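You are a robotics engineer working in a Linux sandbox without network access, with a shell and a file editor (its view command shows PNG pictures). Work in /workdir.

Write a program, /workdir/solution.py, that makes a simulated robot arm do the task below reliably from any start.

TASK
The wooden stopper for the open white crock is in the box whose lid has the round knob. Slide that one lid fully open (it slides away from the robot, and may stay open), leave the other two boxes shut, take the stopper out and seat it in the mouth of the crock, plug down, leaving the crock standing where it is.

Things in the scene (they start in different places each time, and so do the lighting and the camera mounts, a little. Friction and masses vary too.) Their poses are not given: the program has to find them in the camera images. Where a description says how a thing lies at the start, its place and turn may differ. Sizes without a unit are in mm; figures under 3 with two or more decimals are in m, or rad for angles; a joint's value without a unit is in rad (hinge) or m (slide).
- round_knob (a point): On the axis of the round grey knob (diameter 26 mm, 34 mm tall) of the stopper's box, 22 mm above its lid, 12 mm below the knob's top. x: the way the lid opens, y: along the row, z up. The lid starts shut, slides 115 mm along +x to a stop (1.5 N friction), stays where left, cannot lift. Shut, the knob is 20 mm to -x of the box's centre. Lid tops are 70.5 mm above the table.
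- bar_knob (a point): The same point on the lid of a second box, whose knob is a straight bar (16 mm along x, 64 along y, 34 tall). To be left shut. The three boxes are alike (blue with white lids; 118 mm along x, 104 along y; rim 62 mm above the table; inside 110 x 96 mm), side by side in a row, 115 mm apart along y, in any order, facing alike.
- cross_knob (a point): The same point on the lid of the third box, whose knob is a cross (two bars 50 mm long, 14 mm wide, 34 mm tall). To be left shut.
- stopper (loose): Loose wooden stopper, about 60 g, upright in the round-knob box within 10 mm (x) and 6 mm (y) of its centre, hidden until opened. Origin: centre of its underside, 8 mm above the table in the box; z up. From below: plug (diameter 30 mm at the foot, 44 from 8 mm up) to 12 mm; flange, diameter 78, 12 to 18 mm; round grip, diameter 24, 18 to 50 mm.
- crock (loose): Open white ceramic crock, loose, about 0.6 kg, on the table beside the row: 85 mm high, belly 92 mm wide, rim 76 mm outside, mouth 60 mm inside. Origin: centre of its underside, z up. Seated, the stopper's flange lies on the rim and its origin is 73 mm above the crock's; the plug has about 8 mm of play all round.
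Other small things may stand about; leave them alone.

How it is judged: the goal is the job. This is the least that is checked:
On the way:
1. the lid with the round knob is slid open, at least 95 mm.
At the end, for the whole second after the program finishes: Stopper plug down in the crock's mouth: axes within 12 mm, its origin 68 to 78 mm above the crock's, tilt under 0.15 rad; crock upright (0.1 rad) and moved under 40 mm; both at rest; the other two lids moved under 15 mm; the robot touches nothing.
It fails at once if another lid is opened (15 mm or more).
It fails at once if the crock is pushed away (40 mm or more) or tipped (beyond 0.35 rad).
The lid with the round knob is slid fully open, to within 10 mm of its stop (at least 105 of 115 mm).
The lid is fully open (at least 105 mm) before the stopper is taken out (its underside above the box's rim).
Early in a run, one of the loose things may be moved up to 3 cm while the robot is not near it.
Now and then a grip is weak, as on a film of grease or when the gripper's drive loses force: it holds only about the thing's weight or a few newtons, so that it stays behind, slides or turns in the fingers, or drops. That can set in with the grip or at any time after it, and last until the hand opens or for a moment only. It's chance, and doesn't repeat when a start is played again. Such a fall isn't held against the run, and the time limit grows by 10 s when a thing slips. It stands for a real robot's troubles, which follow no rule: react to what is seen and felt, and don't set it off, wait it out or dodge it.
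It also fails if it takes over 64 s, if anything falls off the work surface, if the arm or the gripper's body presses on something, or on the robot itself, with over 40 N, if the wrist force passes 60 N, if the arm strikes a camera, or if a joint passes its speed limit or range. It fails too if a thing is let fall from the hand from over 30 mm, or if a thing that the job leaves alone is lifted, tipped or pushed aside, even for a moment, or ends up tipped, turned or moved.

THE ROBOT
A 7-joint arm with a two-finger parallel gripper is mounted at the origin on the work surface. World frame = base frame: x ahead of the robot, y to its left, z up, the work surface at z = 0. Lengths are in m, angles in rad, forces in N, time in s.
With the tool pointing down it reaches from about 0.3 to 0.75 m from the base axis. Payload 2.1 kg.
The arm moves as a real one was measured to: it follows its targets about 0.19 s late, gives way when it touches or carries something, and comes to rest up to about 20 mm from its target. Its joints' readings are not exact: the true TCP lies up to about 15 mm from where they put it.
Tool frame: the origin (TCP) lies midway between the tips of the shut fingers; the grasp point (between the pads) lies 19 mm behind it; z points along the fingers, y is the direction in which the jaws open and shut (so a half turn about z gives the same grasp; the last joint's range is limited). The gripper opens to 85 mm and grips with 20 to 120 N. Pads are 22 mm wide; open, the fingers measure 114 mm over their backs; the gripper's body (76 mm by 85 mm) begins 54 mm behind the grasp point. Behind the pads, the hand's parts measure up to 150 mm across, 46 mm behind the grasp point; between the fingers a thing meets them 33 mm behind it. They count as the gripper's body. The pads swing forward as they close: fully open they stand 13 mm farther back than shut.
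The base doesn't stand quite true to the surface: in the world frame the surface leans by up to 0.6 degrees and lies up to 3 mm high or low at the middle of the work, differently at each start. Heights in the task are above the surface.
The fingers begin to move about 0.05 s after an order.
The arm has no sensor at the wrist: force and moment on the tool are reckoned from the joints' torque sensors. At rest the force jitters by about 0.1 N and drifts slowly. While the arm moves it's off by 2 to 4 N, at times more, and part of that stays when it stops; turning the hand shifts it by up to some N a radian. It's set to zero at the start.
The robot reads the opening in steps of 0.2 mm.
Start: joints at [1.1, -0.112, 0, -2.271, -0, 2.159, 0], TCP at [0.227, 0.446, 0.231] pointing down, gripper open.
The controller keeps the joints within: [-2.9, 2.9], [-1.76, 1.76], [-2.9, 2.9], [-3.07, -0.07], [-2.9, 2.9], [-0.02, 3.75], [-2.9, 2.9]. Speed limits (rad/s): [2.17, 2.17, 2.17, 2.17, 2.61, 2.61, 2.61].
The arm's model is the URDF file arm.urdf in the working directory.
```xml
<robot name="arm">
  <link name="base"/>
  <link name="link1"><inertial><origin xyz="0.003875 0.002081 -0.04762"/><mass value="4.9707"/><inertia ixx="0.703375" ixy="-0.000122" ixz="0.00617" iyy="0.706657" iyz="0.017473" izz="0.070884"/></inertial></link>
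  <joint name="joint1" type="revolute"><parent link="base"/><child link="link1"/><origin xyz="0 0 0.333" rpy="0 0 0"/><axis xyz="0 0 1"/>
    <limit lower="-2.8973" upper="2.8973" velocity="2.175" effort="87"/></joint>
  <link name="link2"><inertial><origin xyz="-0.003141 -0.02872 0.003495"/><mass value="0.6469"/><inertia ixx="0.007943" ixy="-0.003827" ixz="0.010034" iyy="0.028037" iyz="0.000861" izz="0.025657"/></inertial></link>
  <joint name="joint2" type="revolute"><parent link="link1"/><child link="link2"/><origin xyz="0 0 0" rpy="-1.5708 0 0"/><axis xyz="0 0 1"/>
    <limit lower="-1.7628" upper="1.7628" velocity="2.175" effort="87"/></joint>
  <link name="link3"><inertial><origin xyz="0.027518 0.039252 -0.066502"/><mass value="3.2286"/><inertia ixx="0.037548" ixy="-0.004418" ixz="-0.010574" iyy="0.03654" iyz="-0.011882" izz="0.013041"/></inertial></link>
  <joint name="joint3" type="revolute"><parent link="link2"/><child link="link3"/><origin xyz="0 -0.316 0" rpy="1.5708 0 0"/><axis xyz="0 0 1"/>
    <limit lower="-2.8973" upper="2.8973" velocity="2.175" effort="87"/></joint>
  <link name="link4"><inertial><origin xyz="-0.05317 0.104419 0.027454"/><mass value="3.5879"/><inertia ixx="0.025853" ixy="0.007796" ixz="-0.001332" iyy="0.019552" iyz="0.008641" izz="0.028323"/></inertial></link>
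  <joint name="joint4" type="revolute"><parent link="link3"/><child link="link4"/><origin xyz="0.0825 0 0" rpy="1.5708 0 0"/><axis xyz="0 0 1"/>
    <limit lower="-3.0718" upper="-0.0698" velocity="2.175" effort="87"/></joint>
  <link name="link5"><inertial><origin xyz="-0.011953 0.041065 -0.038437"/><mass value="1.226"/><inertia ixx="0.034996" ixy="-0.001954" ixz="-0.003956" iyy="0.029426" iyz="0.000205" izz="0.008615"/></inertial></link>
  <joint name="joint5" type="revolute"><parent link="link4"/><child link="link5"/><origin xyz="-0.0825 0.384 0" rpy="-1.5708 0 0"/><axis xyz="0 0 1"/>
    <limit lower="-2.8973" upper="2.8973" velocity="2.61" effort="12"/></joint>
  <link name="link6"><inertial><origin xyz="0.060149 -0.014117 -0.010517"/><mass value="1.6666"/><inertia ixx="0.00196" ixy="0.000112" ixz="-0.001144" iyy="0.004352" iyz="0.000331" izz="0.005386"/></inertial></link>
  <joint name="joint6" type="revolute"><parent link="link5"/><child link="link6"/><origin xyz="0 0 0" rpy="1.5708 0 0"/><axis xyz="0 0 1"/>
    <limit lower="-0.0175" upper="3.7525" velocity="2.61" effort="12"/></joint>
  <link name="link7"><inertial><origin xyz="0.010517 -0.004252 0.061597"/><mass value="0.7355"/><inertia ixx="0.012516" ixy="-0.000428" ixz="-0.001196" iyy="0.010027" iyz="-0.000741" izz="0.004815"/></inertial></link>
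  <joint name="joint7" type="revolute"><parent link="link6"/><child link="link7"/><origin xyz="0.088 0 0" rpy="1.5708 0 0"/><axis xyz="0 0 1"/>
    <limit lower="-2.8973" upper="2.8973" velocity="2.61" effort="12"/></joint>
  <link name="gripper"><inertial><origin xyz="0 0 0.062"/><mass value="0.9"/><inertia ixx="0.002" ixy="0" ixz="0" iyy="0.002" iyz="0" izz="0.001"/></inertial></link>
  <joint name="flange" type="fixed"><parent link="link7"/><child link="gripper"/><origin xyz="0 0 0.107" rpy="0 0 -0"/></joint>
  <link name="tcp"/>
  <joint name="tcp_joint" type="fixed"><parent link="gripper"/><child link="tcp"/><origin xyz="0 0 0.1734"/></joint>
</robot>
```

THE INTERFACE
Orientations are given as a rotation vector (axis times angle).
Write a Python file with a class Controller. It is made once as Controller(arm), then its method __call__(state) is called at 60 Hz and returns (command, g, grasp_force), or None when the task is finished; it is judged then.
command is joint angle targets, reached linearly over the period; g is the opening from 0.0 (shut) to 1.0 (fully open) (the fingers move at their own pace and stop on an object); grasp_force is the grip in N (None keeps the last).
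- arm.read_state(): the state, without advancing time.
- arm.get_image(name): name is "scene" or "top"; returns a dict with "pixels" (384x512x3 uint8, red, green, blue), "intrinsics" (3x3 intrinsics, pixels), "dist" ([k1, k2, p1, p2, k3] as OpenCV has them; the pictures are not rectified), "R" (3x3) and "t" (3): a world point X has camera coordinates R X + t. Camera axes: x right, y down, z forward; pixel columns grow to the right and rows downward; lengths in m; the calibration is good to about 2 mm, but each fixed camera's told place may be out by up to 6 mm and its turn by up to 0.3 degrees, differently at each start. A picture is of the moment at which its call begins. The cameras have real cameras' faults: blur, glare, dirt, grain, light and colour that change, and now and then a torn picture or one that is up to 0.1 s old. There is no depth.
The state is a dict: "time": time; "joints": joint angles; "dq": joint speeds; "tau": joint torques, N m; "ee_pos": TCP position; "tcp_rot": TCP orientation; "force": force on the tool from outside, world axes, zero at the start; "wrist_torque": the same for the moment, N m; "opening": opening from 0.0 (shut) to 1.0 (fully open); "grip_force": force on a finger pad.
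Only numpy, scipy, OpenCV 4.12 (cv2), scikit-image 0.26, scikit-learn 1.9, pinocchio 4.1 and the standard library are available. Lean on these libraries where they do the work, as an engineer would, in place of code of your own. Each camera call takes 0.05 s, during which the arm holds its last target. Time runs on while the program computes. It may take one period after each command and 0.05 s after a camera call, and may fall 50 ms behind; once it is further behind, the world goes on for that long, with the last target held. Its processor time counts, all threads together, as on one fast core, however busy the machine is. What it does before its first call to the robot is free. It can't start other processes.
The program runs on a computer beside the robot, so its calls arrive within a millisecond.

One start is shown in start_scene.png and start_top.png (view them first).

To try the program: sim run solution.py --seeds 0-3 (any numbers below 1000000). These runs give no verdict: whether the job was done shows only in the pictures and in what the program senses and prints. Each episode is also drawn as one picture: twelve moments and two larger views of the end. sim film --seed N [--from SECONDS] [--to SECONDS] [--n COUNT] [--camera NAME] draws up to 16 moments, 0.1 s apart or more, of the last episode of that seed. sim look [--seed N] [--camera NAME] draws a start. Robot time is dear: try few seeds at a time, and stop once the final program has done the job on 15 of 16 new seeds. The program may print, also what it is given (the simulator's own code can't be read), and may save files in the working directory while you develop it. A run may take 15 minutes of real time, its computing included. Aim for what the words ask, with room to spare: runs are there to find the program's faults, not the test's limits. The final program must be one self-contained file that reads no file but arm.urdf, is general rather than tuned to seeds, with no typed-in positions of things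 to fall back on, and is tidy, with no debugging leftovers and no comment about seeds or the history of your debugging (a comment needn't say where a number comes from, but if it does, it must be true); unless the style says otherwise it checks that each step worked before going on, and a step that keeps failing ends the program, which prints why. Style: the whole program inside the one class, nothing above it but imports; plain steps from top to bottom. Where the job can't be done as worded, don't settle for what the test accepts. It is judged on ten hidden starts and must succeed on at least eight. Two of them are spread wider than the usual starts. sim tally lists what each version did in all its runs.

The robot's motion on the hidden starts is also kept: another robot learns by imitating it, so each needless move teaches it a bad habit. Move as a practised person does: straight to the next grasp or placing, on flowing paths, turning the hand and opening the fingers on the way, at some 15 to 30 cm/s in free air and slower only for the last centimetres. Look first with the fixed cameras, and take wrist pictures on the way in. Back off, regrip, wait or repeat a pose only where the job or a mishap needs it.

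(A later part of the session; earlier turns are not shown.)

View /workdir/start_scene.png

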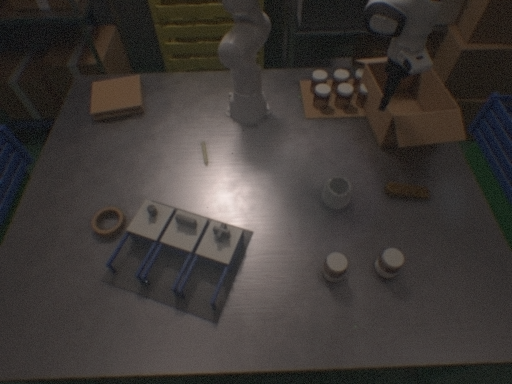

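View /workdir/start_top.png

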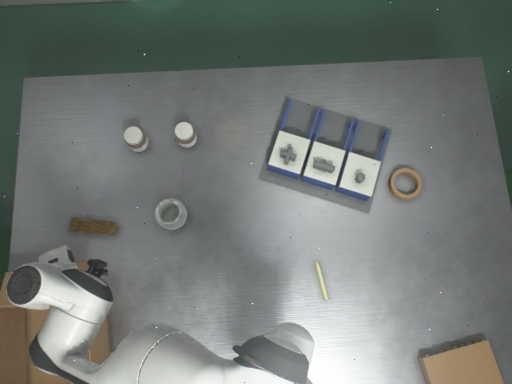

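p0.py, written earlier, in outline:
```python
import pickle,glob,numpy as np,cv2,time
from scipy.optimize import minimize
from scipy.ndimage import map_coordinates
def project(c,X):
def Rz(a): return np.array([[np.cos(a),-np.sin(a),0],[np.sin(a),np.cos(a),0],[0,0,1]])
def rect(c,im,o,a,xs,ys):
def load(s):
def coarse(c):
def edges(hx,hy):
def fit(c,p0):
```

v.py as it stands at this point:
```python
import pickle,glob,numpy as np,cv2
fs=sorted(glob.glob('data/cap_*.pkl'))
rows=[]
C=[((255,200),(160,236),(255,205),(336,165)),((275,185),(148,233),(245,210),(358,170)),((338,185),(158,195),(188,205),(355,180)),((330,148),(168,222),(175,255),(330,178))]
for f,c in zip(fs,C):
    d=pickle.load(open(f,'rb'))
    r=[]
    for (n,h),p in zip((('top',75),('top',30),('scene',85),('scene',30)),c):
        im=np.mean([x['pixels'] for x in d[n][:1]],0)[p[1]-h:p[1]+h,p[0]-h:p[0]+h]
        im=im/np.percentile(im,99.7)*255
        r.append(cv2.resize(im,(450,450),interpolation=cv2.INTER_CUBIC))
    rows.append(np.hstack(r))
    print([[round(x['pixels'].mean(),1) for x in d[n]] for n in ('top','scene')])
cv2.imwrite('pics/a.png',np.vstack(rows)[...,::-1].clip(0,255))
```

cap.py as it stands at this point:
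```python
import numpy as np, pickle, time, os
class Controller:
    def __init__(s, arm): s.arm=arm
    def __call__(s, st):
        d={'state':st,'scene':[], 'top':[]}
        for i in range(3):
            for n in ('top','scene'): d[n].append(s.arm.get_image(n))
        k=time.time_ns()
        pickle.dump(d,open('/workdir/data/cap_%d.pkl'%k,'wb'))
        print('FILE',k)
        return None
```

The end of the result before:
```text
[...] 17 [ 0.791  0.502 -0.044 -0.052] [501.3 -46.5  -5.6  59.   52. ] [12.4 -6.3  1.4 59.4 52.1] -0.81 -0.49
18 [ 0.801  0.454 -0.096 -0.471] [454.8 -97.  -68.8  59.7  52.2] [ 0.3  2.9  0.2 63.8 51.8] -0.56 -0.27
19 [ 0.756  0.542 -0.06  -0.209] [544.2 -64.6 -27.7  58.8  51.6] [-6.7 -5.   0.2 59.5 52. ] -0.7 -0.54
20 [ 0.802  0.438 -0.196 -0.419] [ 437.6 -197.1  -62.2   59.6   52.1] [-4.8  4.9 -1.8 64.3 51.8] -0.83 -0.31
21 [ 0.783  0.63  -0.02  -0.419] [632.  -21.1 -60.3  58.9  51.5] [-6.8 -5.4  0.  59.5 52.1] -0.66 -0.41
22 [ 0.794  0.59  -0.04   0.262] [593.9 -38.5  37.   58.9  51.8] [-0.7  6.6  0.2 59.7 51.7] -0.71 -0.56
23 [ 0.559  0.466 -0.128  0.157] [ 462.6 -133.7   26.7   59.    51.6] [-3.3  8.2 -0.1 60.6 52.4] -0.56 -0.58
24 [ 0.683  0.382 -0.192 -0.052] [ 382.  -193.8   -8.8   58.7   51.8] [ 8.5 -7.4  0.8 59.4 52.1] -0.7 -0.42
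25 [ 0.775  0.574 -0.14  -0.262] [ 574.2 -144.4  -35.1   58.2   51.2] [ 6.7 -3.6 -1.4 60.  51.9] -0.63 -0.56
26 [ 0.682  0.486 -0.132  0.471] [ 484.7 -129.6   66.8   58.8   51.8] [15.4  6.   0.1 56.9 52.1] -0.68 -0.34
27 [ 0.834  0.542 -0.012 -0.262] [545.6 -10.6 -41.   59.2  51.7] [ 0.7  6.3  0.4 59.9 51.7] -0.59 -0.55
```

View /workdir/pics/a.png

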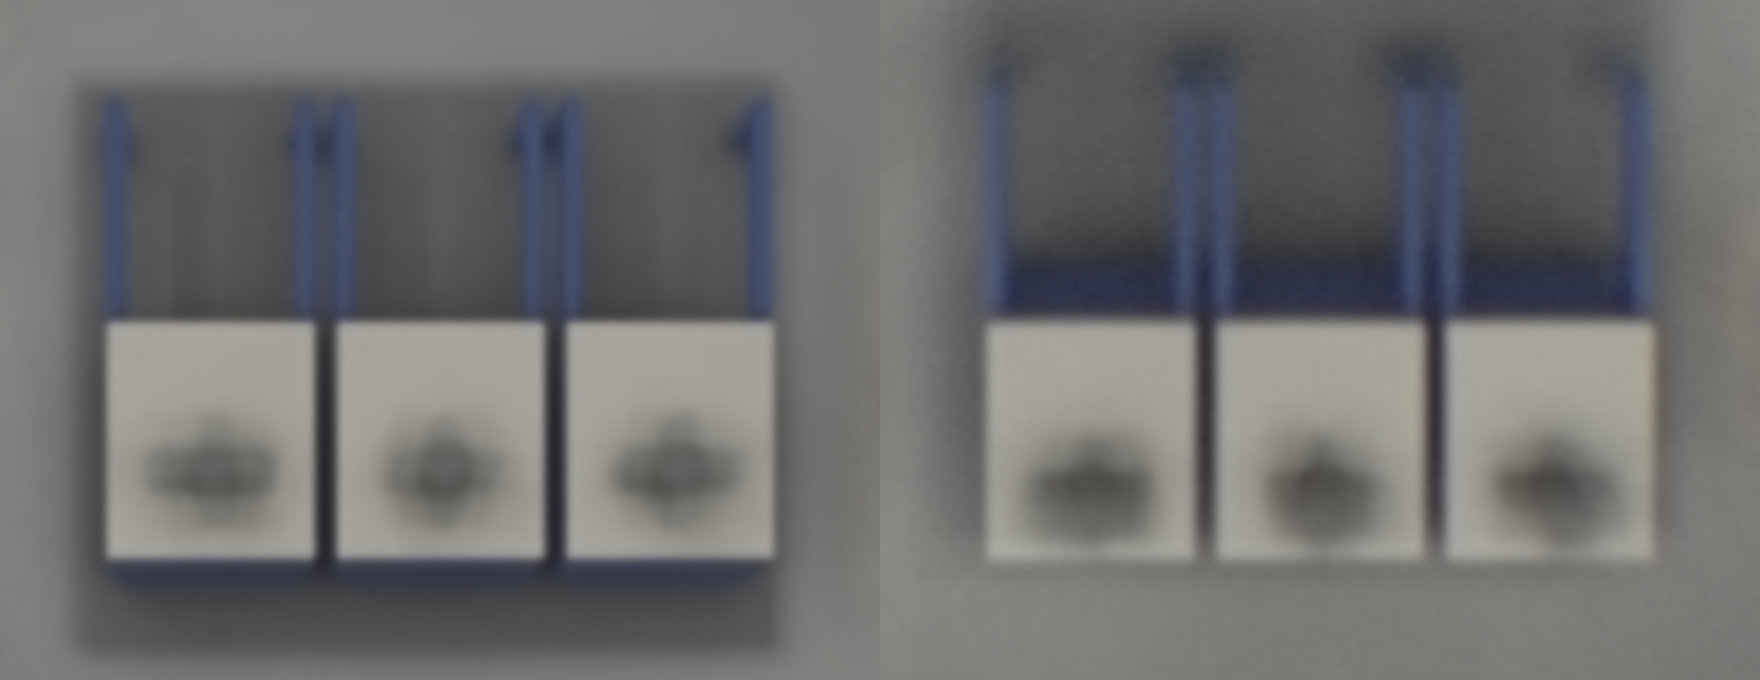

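```bash
cd /workdir; cat > p1.py <<'E'
from p0 import *
import itertools
def knobs(c,p):
    xs=np.arange(-.05,.04,.002); ys=np.arange(-.046,.047,.002); out=np.zeros((3,3))
    eye=Rz(p[2]).T@(-c['R'].T@c['t']-[p[0],p[1],.0705])
    for k in range(3):
        o=np.array([p[0],p[1],.0705])+Rz(p[2])@[0,(k-1)*.115,0]
        I=rect(c,c['im'].mean(-1),o,p[2],xs,ys); I=I/np.percentile(I,80)
        e=eye-[0,(k-1)*.115,0]
        h=np.linspace(0,.034,8)[:,None,None]/e[2]
        X=np.abs(xs[:,None]*(1-h)+e[0]*h+.02); Y=np.abs(ys[None]*(1-h)+e[1]*h)
        for j,m in enumerate((np.hypot(X,Y)<.013,(X<.008)&(Y<.032),(np.minimum(X,Y)<.007)&(np.maximum(X,Y)<.025))):
            T=cv2.GaussianBlur(m.any(0).astype('f4'),(0,0),1)
            out[k,j]=np.corrcoef(-I.ravel(),T.ravel())[0,1]
    return out
def ringmap(c,xs,ys):
    L=cv2.GaussianBlur(rect(c,np.log(c['im'].mean(-1)+8),[0,0,.085],0,xs,ys),(0,0),.8)
    gx,gy=np.gradient(L); m=np.hypot(gx,gy); m=m+2*np.median(m); gx/=m; gy/=m
    g=np.arange(-22,23)*.002; X,Y=np.meshgrid(g,g,indexing='ij'); r=np.hypot(X,Y)+1e-9
    def ring(R): w=np.exp(-.5*((r-R)/.0015)**2); return w/w.sum()
    F=lambda a,k:cv2.filter2D(a,-1,k.astype('f4'))
    w=ring(.030); s1=F(gx,w*X/r)+F(gy,w*Y/r)
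    w=ring(.038); s2=-F(gx,w*X/r)-F(gy,w*Y/r)
    return s1,s2
if __name__=='__main__':
  tiles=[]
  for s in range(28):
    d=load(s); b=coarse(d['top']); p,f=fit(d['top'],b[1:]); q,g=fit(d['scene'],p[:3]/[1e3,1e3,150])
    S=[knobs(d[n],x[:3]/[1e3,1e3,150]) for n,x in(('top',p),('scene',q))]
    o=[]
    for M in S:
        sc=sorted([(M[range(3),pp].sum(),pp.index(0)) for pp in itertools.permutations(range(3))])[::-1]
        o.append((sc[0][1],round(sc[0][0]-[a for a,b in sc if b!=sc[0][1]][0],2)))
    xs=np.arange(.2,.85,.002); ys=np.arange(-.55,.55,.002)
    a1,a2=ringmap(d['top'],xs,ys); dd=(q-p)[:2]/1e3; b1,b2=ringmap(d['scene'],xs+dd[0],ys+dd[1])
    A=a1+.5*a2; B=b1+.5*b2
    T=A+cv2.dilate(B,np.ones((7,7))); i,j=np.unravel_index(T.argmax(),T.shape); m=T.max(); 
    T2=T.copy(); T2[i-15:i+15,j-15:j+15]=0
    k=np.unravel_index(B[i-6:i+7,j-6:j+7].argmax(),(13,13)); ii,jj=i+k[0]-6,j+k[1]-6
    print(s,o,'crock',xs[i].round(3),ys[j].round(3),np.round([m,T2.max(),a1[i,j],a2[i,j],b1[ii,jj],b2[ii,jj]],2),(ii-i)*2,(jj-j)*2)
    t=[]
    for n,o in(('top',[xs[i],ys[j],.085]),('scene',[xs[ii]+dd[0],ys[jj]+dd[1],.085])):
        g=np.arange(.08,-.08,-.0008); im=rect(d[n],d[n]['im'],o,0,g,g); im=(im/im.max()*255).astype('u1'); cv2.circle(im,(100,100),1,(255,0,0),2); t.append(im)
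    tiles.append(np.hstack(t))
  cv2.imwrite('pics/a.png',np.vstack([np.hstack(tiles[i:i+4]) for i in range(0,28,4)])[...,::-1])
E
python3 p1.py
```

View /workdir/pics/a.png

```text
0 [(1, np.float64(0.36)), (1, np.float64(0.41))] crock 0.4 0.28 [ 1.66  1.06  0.84  0.38  0.68 -0.1 ] -6 2
1 [(0, np.float64(0.36)), (0, np.float64(0.52))] crock 0.354 0.326 [ 1.97  0.98  0.85  0.66  0.8  -0.04] 4 0
2 [(1, np.float64(0.35)), (1, np.float64(0.32))] crock 0.392 0.356 [2.24 1.   0.91 0.34 0.81 0.7 ] -2 -2
3 [(2, np.float64(0.35)), (2, np.float64(0.29))] crock 0.436 0.342 [2.21 1.15 0.88 0.28 0.82 0.73] -2 -2
4 [(0, np.float64(0.33)), (0, np.float64(0.39))] crock 0.43 0.346 [2.21 0.93 0.82 0.72 0.77 0.51] -6 4
5 [(1, np.float64(0.32)), (1, np.float64(0.38))] crock 0.378 0.396 [2.35 1.11 0.91 0.74 0.78 0.69] -8 0
6 [(1, np.float64(0.37)), (1, np.float64(0.28))] crock 0.366 0.216 [2.11 0.98 0.88 0.71 0.87 0.01] 4 4
7 [(2, np.float64(0.38)), (2, np.float64(0.32))] crock 0.416 0.158 [2.02 0.98 0.93 0.74 0.51 0.43] 0 2
8 [(1, np.float64(0.27)), (1, np.float64(0.42))] crock 0.504 0.214 [2.47 0.97 0.86 0.74 0.86 0.75] 2 0
9 [(0, np.float64(0.41)), (0, np.float64(0.42))] crock 0.46 0.33 [1.98 1.12 0.81 0.43 0.86 0.2 ] -2 2
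10 [(1, np.float64(0.39)), (1, np.float64(0.4))] crock 0.486 0.234 [ 1.49  1.11  0.74  0.19  0.74 -0.16] 0 0
11 [(2, np.float64(0.45)), (2, np.float64(0.4))] crock 0.53 0.268 [1.88 0.92 0.71 0.4  0.7  0.56] 0 -2
12 [(0, np.float64(0.29)), (0, np.float64(0.37))] crock 0.534 0.294 [2.35 1.1  0.9  0.71 0.77 0.65] 0 -2
13 [(0, np.float64(0.31)), (0, np.float64(0.4))] crock 0.47 0.198 [2.45 1.1  0.9  0.67 0.86 0.7 ] -2 -2
14 [(1, np.float64(0.35)), (1, np.float64(0.27))] crock 0.406 0.368 [2.25 1.02 0.92 0.8  0.63 0.6 ] 0 0
15 [(1, np.float64(0.38)), (1, np.float64(0.33))] crock 0.41 0.378 [2.13 0.95 0.93 0.76 0.58 0.48] -4 -2
16 [(0, np.float64(0.29)), (0, np.float64(0.42))] crock 0.394 0.212 [2.21 1.07 0.88 0.7  0.69 0.57] 2 -2
17 [(2, np.float64(0.31)), (2, np.float64(0.4))] crock 0.508 0.262 [2.35 1.08 0.9  0.8  0.82 0.47] -4 0
18 [(2, np.float64(0.43)), (2, np.float64(0.3))] crock 0.57 0.366 [1.95 0.93 0.81 0.51 0.67 0.44] 4 -2
19 [(0, np.float64(0.33)), (0, np.float64(0.39))] crock 0.482 0.198 [2.4  1.15 0.9  0.76 0.8  0.65] -2 2
20 [(1, np.float64(0.27)), (1, np.float64(0.26))] crock 0.368 0.246 [1.83 0.81 0.86 0.54 0.61 0.48] 10 -2
21 [(2, np.float64(0.4)), (2, np.float64(0.31))] crock 0.452 0.262 [2.06 0.88 0.93 0.7  0.56 0.45] -2 0
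22 [(1, np.float64(0.39)), (1, np.float64(0.32))] crock 0.556 0.368 [2.23 1.03 0.92 0.28 0.81 0.7 ] 0 0
23 [(2, np.float64(0.37)), (2, np.float64(0.33))] crock 0.448 0.368 [2.25 1.03 0.92 0.77 0.66 0.57] 0 -2
24 [(0, np.float64(0.31)), (0, np.float64(0.4))] crock 0.526 0.364 [2.26 1.14 0.91 0.41 0.82 0.63] -4 0
25 [(1, np.float64(0.35)), (1, np.float64(0.18))] crock 0.49 0.33 [2.1  0.96 0.91 0.79 0.56 0.46] 2 2
26 [(2, np.float64(0.34)), (2, np.float64(0.36))] crock 0.468 0.376 [1.69 1.03 0.75 0.43 0.64 0.18] -2 -2
27 [(0, np.float64(0.28)), (0, np.float64(0.37))] crock 0.394 0.356 [2.33 0.99 0.91 0.76 0.73 0.61] 0 0
```

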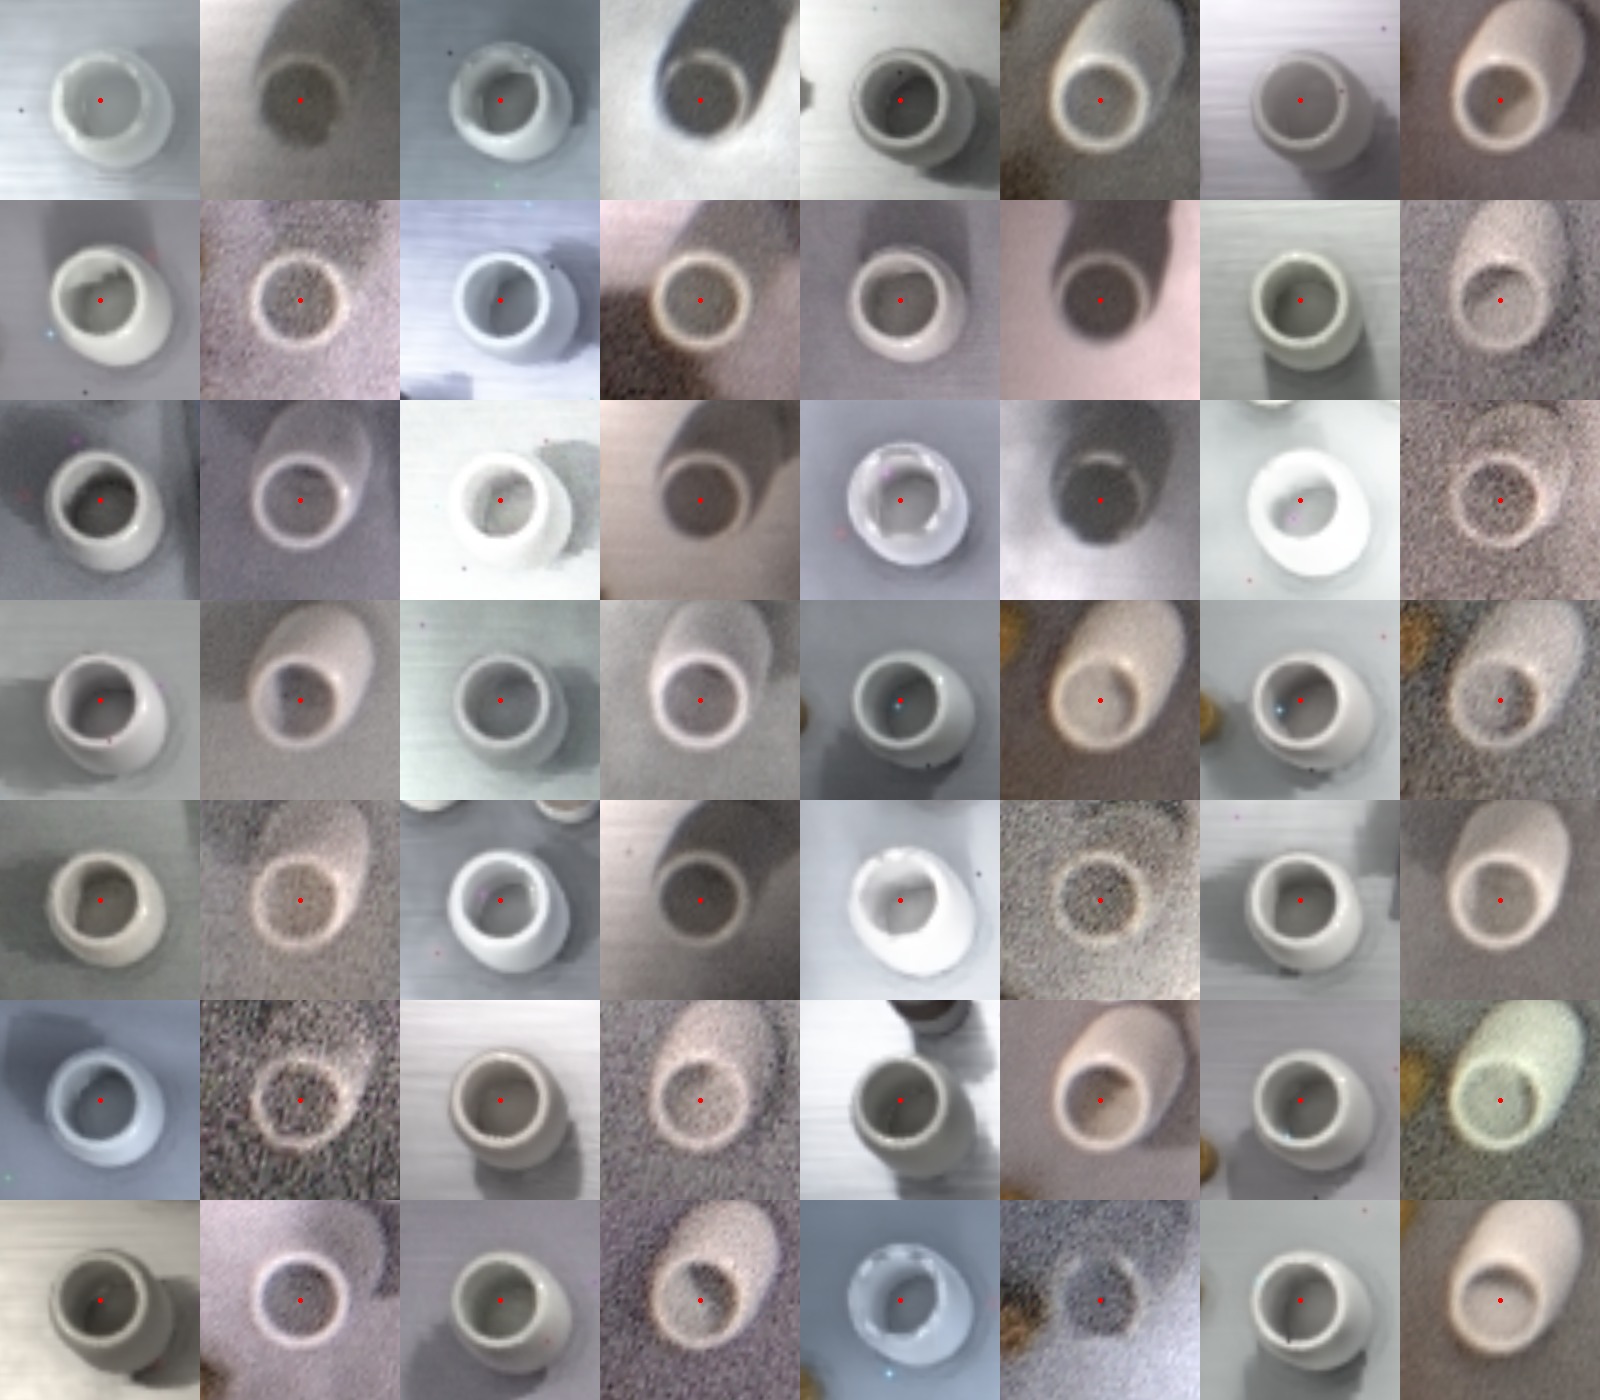

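```bash
cd /workdir; mkdir -p log; cat > exp1.py <<'E'
import sys; sys.path.insert(0,'/workdir')
import numpy as np, pickle, time, pinocchio as pin, cv2, itertools
from scipy.optimize import minimize
from scipy.ndimage import map_coordinates
E
python3 - <<'E'
a=open('p0.py').read().split("if __name__")[0]; b=open('p1.py').read().split("if __name__")[0].replace('from p0 import *','')
open('exp1.py','a').write(a+b+'''
class Controller:
    def __init__(s,arm):
        s.arm=arm; s.m=pin.buildModelFromUrdf('arm.urdf'); s.d=s.m.createData(); s.f=s.m.getFrameId('tcp'); s.g=s.run(); s.log=[]; s.ims=[]; s.op=1.
    def __call__(s,st):
        s.st=st; r=next(s.g,None)
        if r is None: pickle.dump((s.log,s.ims,s.info),open('/workdir/log/exp1_%d.pkl'%time.time_ns(),'wb'))
        else: s.log.append((st,r[0].copy(),s.p.copy()))
        return r
    def ik(s,p,yaw):
        R=Rz(yaw)@np.diag([1.,-1,-1]); q=s.q
        for i in range(2):
            pin.framesForwardKinematics(s.m,s.d,q); T=s.d.oMf[s.f]
            e=np.r_[p-T.translation,pin.log3(R@T.rotation.T)]
            J=pin.computeFrameJacobian(s.m,s.d,q,s.f,pin.LOCAL_WORLD_ALIGNED)
            q=q+np.linalg.solve(np.vstack([J,np.eye(7)[2]]),np.r_[e,-q[2]])
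        s.q=q
    def move(s,p,yaw,T):
        p0,y0=s.p.copy(),s.yaw
        for u in np.linspace(0,1,int(T*60)):
            w=u**3*(10-15*u+6*u*u); s.p=p0+w*(np.array(p)-p0); s.yaw=y0+w*(yaw-y0); s.ik(s.p,s.yaw)
            yield s.q,s.op,40
    def snap(s):
        for i in range(45): yield s.q,s.op,40
        s.ims.append((s.st,[s.arm.get_image(n) for n in('top','scene','scene','scene')])); yield s.q,s.op,40
    def run(s):
        d={}
        for n in('top','scene'):
            c=s.arm.get_image(n); c['im']=c['pixels'].astype('f4'); d[n]=c
        s.q=s.st['joints'].copy(); s.p=s.st['ee_pos'].copy(); s.yaw=1.1
        b=coarse(d['top']); p,f=fit(d['top'],b[1:]); q,g=fit(d['scene'],p[:3]/[1e3,1e3,150])
        M=knobs(d['top'],p[:3]/[1e3,1e3,150]); k=max(itertools.permutations(range(3)),key=lambda pp:M[range(3),pp].sum()).index(0)
        r=(p+q)[:3]/2/[1e3,1e3,150]; a=r[2]; K=np.r_[r[:2],0]+Rz(a)@[-.02,(k-1)*.115,0]; s.info=(p,q,k,d)
        yield s.q,1.,40
        yield from s.move(K+[0,0,.16],a,3); yield from s.snap()
        s.op=.6
        yield from s.move(K+[0,0,.13],a,1); yield from s.snap()
        yield from s.move(K+[0,0,.13],a+np.pi/2,2); yield from s.snap()
        s.op=0.
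        yield from s.move(K+[0.02,0,.14],a+np.pi/2,1); yield from s.snap()
''')
E
sim run exp1.py --seeds 2-3
cat > v.py <<'E'
from p0 import *
rows=[]
for f in sorted(glob.glob('log/exp1*')):
    log,ims,info=pickle.load(open(f,'rb'))
    for ci in(0,1):
        r=[]
        for st,I in ims:
            c=I[ci]; im=np.mean([x['pixels'] for x in (I[1:] if ci else I[:1])],0); u=project(c,st['ee_pos']); h=60
            x,y=int(u[0]),int(u[1])-(20 if ci else 0); im=cv2.resize(im[y-h:y+h,x-h:x+h],None,fx=4,fy=4,interpolation=cv2.INTER_CUBIC); im=((im.clip(0)/im.max())**.7*255).astype('u1')
            cv2.circle(im,tuple(((u-[x-h,y-h]+.5)*4).astype(int)),2,(255,0,0),-1); r.append(im)
        rows.append(np.hstack(r))
    for st,qc,p in log[::15]: print('%.2f'%st['time'],((st['ee_pos']-p)*1e3).round(1),((st['joints']-qc)*1e3).round(1),st['force'].round(1),round(st['opening'],2))
cv2.imwrite('pics/a.png',np.vstack(rows)[...,::-1])
E
python3 v.py
```

View /workdir/pics/a.png

```text
seed 2: ran (12.38 s, 0.1 s of it while the program computed)
  peaks (forces smoothed over 0.04 s; joint_speed as a share of its limit): {'wrist_N': 0.71, 'joint_speed': 0.56}
seed 3: ran (12.4 s, 0.12 s of it while the program computed)
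  peaks (forces smoothed over 0.04 s; joint_speed as a share of its limit): {'wrist_N': 0.75, 'joint_speed': 0.56}
seed 2 drawn, picture: /workdir/pics/film_30_2.png
seed 3 drawn, picture: /workdir/pics/film_30_3.png
2 run
0.00 [0. 0. 0.] [0. 0. 0. 0. 0. 0. 0.] [0. 0. 0.] 1.0
0.45 [-1.   2.1  0.1] [ 3.7  5.7 -0.   7.4  0.  -4.2  0.2] [0.3 0.1 0.2] 1.0
0.70 [-7.6 14.5  0.4] [ 27.3  31.2   0.   37.5   0.  -12.6   1.9] [ 0.7  1.6 -0.1] 1.0
0.95 [-13.9  33.1  -1.6] [ 60.1  81.2  -0.   89.3   0.  -29.8   9.7] [-1.   1.8  1.3] 1.0
1.20 [-18.8  50.1  -0.1] [ 98.6 113.2  -0.8 124.3   0.  -42.9  33.1] [-0.7  2.3  0. ] 1.0
1.45 [-22.5  61.7   2.9] [141.6 111.4  -3.2 123.8   0.  -45.9  58.2] [-0.5  0.   0.1] 1.0
1.70 [-24.7  65.8   4.9] [174.1  74.6  -6.4  89.9   0.  -47.5  76.6] [-1.7  0.4 -0.3] 1.0
1.95 [-25.9  63.2   6. ] [179.   12.8  -7.7  35.5   0.  -49.3  79.9] [-0.7  0.5 -1.4] 1.0
2.20 [-26.8  54.3   8.7] [151.9 -53.5  -7.9 -20.7   0.  -47.8  64.2] [-1.6 -0.9 -0.6] 1.0
2.45 [-29.   41.1   7.2] [108.5 -93.   -7.9 -69.7   0.  -27.5  42.2] [-0.8 -0.  -0.5] 1.0
2.70 [-24.1  27.    4.5] [ 66.5 -80.2  -7.9 -69.9   0.  -15.1  26.7] [-0.2 -1.4  0.9] 1.0
2.95 [-16.   12.8   0.9] [ 32.5 -44.9  -7.9 -44.2   0.  -10.3  18.8] [-0.9 -0.8 -0.9] 1.0
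3.20 [-10.1   3.8  -1.8] [ 13.3 -17.9  -7.9 -21.9   0.   -9.5  16.9] [-1.  -1.1  0.4] 1.0
3.45 [-8.6  2.7 -2.1] [ 11.4 -12.3  -7.9 -16.6   0.   -9.5  16.9] [-0.1 -1.1  0.6] 1.0
3.70 [-8.5  2.7 -2.1] [ 11.4 -12.3  -7.9 -16.5   0.   -9.5  16.9] [-0.  -1.5  1. ] 1.0
3.95 [-8.5  2.7 -2.1] [ 11.4 -12.3  -7.9 -16.5   0.   -9.5  16.9] [-0.1 -1.4  1.3] 1.0
4.40 [-8.5  2.7  0.2] [ 11.4 -16.5  -7.9 -14.4   0.  -15.8  16.9] [ 0.5 -1.4  1.4] 0.75
4.65 [-7.6  2.6  9.8] [ 11.4 -33.5  -7.9  -4.6   0.  -41.4  16.9] [-0.5 -1.8  1.5] 0.6
4.90 [-4.8  2.3 12.3] [ 11.4 -31.6  -7.9   5.1   0.  -48.7  16.9] [-0.6 -1.8  0.8] 0.6
5.15 [-3.2  2.1  3.2] [ 11.4  -6.7  -7.9   6.9   0.  -29.6  16.9] [-0.6 -1.9  1. ] 0.6
5.40 [-3.1  2.  -0.6] [ 11.4   3.   -7.9   6.9   0.  -22.4  16.9] [-1.7 -1.1  1.9] 0.6
5.65 [-3.   2.  -0.6] [ 11.4   3.   -7.9   6.9   0.  -22.1  16.9] [-1.8 -0.9  1.8] 0.6
5.90 [-3.   2.  -0.6] [ 11.4   3.   -7.9   6.9   0.  -22.1  16.9] [-1.9 -0.9  1.9] 0.6
6.35 [-3.   2.  -0.6] [ 11.4   3.   -7.9   6.9   0.  -22.1  30.7] [-1.8 -1.   2. ] 0.6
6.60 [-3.   2.  -0.6] [ 11.4   3.   -7.9   6.9   0.  -22.1 113.3] [-2.  -1.2  0.9] 0.6
6.85 [-3.   2.  -0.6] [ 11.4   3.   -7.9   6.9   0.  -22.1 222.8] [-0.1 -0.8  0.9] 0.6
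7.10 [-3.   2.  -0.6] [ 11.4   3.   -7.9   6.9   0.  -22.1 301.2] [-1.2 -1.2  1. ] 0.6
7.35 [-3.1  1.9 -0.6] [ 11.1   3.   -7.9   6.9   0.  -22.1 313.7] [-0.   1.   0.6] 0.6
7.60 [-3.1  1.7 -0.6] [ 10.8   3.   -7.9   6.9   0.  -22.1 255.2] [ 0.6 -0.3  0.8] 0.6
7.85 [-3.1  1.7 -0.6] [ 10.7   3.   -7.9   6.9   0.  -22.1 150.2] [-0.2  0.7  0.6] 0.6
8.10 [-3.1  1.7 -0.6] [ 10.7   3.   -7.9   6.9   0.  -22.1  52.3] [0.  0.4 1.7] 0.6
8.35 [-3.1  1.7 -0.6] [ 10.7   3.   -7.9   6.9   0.  -22.1  21.9] [-0.2  0.5  0.4] 0.6
8.60 [-3.1  1.7 -0.6] [ 10.7   3.   -7.9   6.9   0.  -22.1  19. ] [0.3 0.1 0.3] 0.6
8.85 [-3.1  1.7 -0.6] [ 10.7   3.   -7.9   6.9   0.  -22.1  18.8] [0.4 0.  0.3] 0.6
9.30 [-4.   1.7 -1.1] [ 10.5   1.5  -7.9   3.4   0.  -20.3  18.6] [ 0.4 -0.   0. ] 0.39
9.55 [-10.9   1.7  -4.5] [  8.9  -9.7  -7.9 -21.1   0.   -6.9  16.9] [ 0.2 -0.   0.3] 0.0
9.80 [-16.2   1.4  -6.5] [  6.9 -23.7  -7.9 -46.1   0.   10.3  14.9] [-1.7  0.5 -0.7] 0.0
10.05 [-9.9  0.3 -3.6] [  6.1 -20.1  -7.9 -36.2   0.   16.9  14.2] [-0.4  0.8 -0.2] 0.0
10.30 [-6.2 -0.1 -3.5] [  6.1 -11.1  -7.9 -25.5   0.   17.   14.2] [-0.3 -0.1 -1. ] 0.0
10.55 [-6.1 -0.1 -3.9] [  6.1  -9.6  -7.9 -24.7   0.   17.   14.2] [-0.6 -0.3 -1. ] 0.0
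10.80 [-6.1 -0.1 -3.9] [  6.1  -9.6  -7.9 -24.6   0.   17.   14.2] [-0.4 -0.2 -0.9] 0.0
0.00 [0. 0. 0.] [0. 0. 0. 0. 0. 0. 0.] [0. 0. 0.] 1.0
0.47 [-0.9  2.3  0.1] [ 3.7  6.3 -0.   8.   0.  -4.2 -0.7] [-0.2 -0.2  0. ] 1.0
0.72 [-7.1 15.9  0.2] [ 27.8  35.8  -0.   42.2   0.  -13.1  -5.1] [ 0.1 -1.3 -1.6] 1.0
0.97 [-12.5  36.   -2. ] [ 61.3  92.2  -0.1  99.7   0.  -30.5 -10.8] [-1.   1.  -1.3] 1.0
1.22 [-16.1  54.   -0.2] [102.3 128.8  -2.2 138.2   0.  -42.6  -5.9] [-0.2  0.6 -1.7] 1.0
1.47 [-19.6  66.7   3. ] [151.6 129.7  -4.8 137.8   0.  -43.8  26. ] [-0.4  0.6 -0.9] 1.0
1.72 [-22.7  72.1   5.2] [193.6  87.7  -6.9  99.    0.  -45.7  63.9] [-0.8  0.8 -0.5] 1.0
1.97 [-24.1  69.2   6.6] [200.5  11.6  -8.7  35.5   0.  -51.   69.9] [ 0.8 -0.1 -0.9] 1.0
2.22 [-25.5  59.8   9.2] [168.  -67.2  -8.8 -29.2   0.  -51.1  52.3] [ 0.3  1.5 -0.5] 1.0
2.47 [-28.6  46.2   7.6] [ 117.6 -111.    -8.8  -82.9    0.   -28.9   29.3] [ 0.2 -1.4 -1.5] 1.0
2.72 [-23.6  30.9   5.2] [ 70.9 -92.6  -8.8 -79.1   0.  -15.4  16.7] [ 0.7 -1.  -1.4] 1.0
2.97 [-15.6  15.    1.2] [ 34.2 -50.   -8.8 -48.5   0.   -9.7  13.7] [ 0.3 -1.4 -2.4] 1.0
3.22 [-9.7  4.7 -1.8] [ 13.7 -18.5  -8.8 -22.5   0.   -8.9  13.7] [ 0.3 -2.1 -0.9] 1.0
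3.47 [-8.1  3.3 -2.2] [ 11.5 -12.   -8.8 -16.4   0.   -8.9  13.8] [-1.3 -1.6 -1.6] 1.0
3.72 [-8.   3.3 -2.1] [ 11.5 -12.   -8.8 -16.3   0.   -8.9  13.8] [-1.6 -1.7 -1.7] 1.0
3.97 [-8.   3.3 -2.1] [ 11.5 -12.   -8.8 -16.3   0.   -8.9  13.8] [-1.5 -1.4 -1.6] 1.0
4.42 [-8.   3.3  0.2] [ 11.5 -16.3  -8.8 -14.1   0.  -15.3  13.8] [-1.9 -1.6 -1.5] 0.75
4.67 [-7.2  3.1  9.8] [ 11.5 -33.7  -8.8  -4.3   0.  -41.5  13.8] [-1.2 -0.6 -1.1] 0.6
4.92 [-4.3  2.4 12.4] [ 11.5 -32.   -8.8   5.5   0.  -49.   13.8] [-0.4 -2.6 -0.8] 0.6
5.17 [-2.9  2.1  3.3] [ 11.5  -7.   -8.8   6.9   0.  -29.5  13.8] [ 0.3 -0.8 -2.4] 0.6
5.42 [-2.9  2.  -0.5] [ 11.5   2.9  -8.8   6.8   0.  -22.1  13.8] [ 0.2 -1.6 -0.7] 0.6
5.67 [-2.8  2.  -0.5] [ 11.5   2.9  -8.8   6.8   0.  -21.9  13.8] [ 0.5 -1.6 -0.7] 0.6
5.92 [-2.8  2.  -0.5] [ 11.5   2.9  -8.8   6.8   0.  -21.9  13.8] [ 0.7 -1.6 -0.8] 0.6
6.37 [-2.8  2.  -0.5] [ 11.5   2.9  -8.8   6.8   0.  -21.9  27.5] [ 0.7 -1.5 -0.7] 0.6
6.62 [-2.8  2.  -0.5] [ 11.5   2.9  -8.8   6.8   0.  -21.9 112.6] [ 1.  -0.8  1.1] 0.6
6.87 [-2.8  2.  -0.5] [ 11.5   2.9  -8.8   6.8   0.  -21.9 222.4] [-0.3 -1.9 -0.7] 0.6
7.12 [-2.8  2.  -0.5] [ 11.5   2.9  -8.8   6.8   0.  -21.9 300.8] [ 0.9 -2.  -1.4] 0.6
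7.37 [-2.8  2.  -0.5] [ 11.4   2.9  -8.8   6.8   0.  -21.9 313.4] [ 0.1 -0.8 -0.2] 0.6
7.62 [-2.8  1.9 -0.5] [ 11.3   2.9  -8.8   6.8   0.  -21.9 255. ] [-0.8  0.  -1. ] 0.6
7.87 [-2.8  1.9 -0.5] [ 11.2   2.9  -8.8   6.8   0.  -21.9 150. ] [ 0.2 -0.1 -0.5] 0.6
8.12 [-2.8  1.9 -0.5] [ 11.2   2.9  -8.8   6.8   0.  -21.9  52.1] [-1.3 -1.1 -0.2] 0.6
8.37 [-2.8  1.9 -0.5] [ 11.2   2.9  -8.8   6.8   0.  -21.9  21.6] [-0.6 -1.  -0.8] 0.6
8.62 [-2.8  1.9 -0.5] [ 11.2   2.9  -8.8   6.8   0.  -21.9  18.8] [-0.7 -0.7 -1.5] 0.6
8.87 [-2.8  1.9 -0.5] [ 11.2   2.9  -8.8   6.8   0.  -21.9  18.6] [-0.8 -0.6 -1.5] 0.6
9.32 [-3.8  1.9 -1. ] [ 10.8   1.4  -8.8   3.5   0.  -20.   18.1] [-0.8 -0.5 -1.4] 0.39
9.57 [-10.6   1.9  -4.4] [  7.6  -9.5  -8.8 -20.6   0.   -6.9  14.9] [-0.9 -0.5 -1.2] 0.0
9.82 [-16.1   1.2  -6.4] [  3.5 -23.3  -8.7 -45.2   0.   10.1  10.8] [-1.2 -0.  -2.1] 0.0
10.07 [-10.   -0.1  -3.5] [  2.  -20.   -7.  -35.6   0.   16.6   9.3] [-1.9  0.5 -2.8] 0.0
10.32 [-6.4 -0.6 -3.4] [  2.  -11.2  -6.3 -25.2   0.   16.7   9.3] [-1.8 -1.1 -2. ] 0.0
10.57 [-6.3 -0.6 -3.8] [  2.   -9.7  -6.3 -24.4   0.   16.7   9.3] [-2.7 -0.6 -1.9] 0.0
10.82 [-6.2 -0.6 -3.8] [  2.   -9.7  -6.3 -24.3   0.   16.7   9.3] [-2.6 -0.7 -2. ] 0.0
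```

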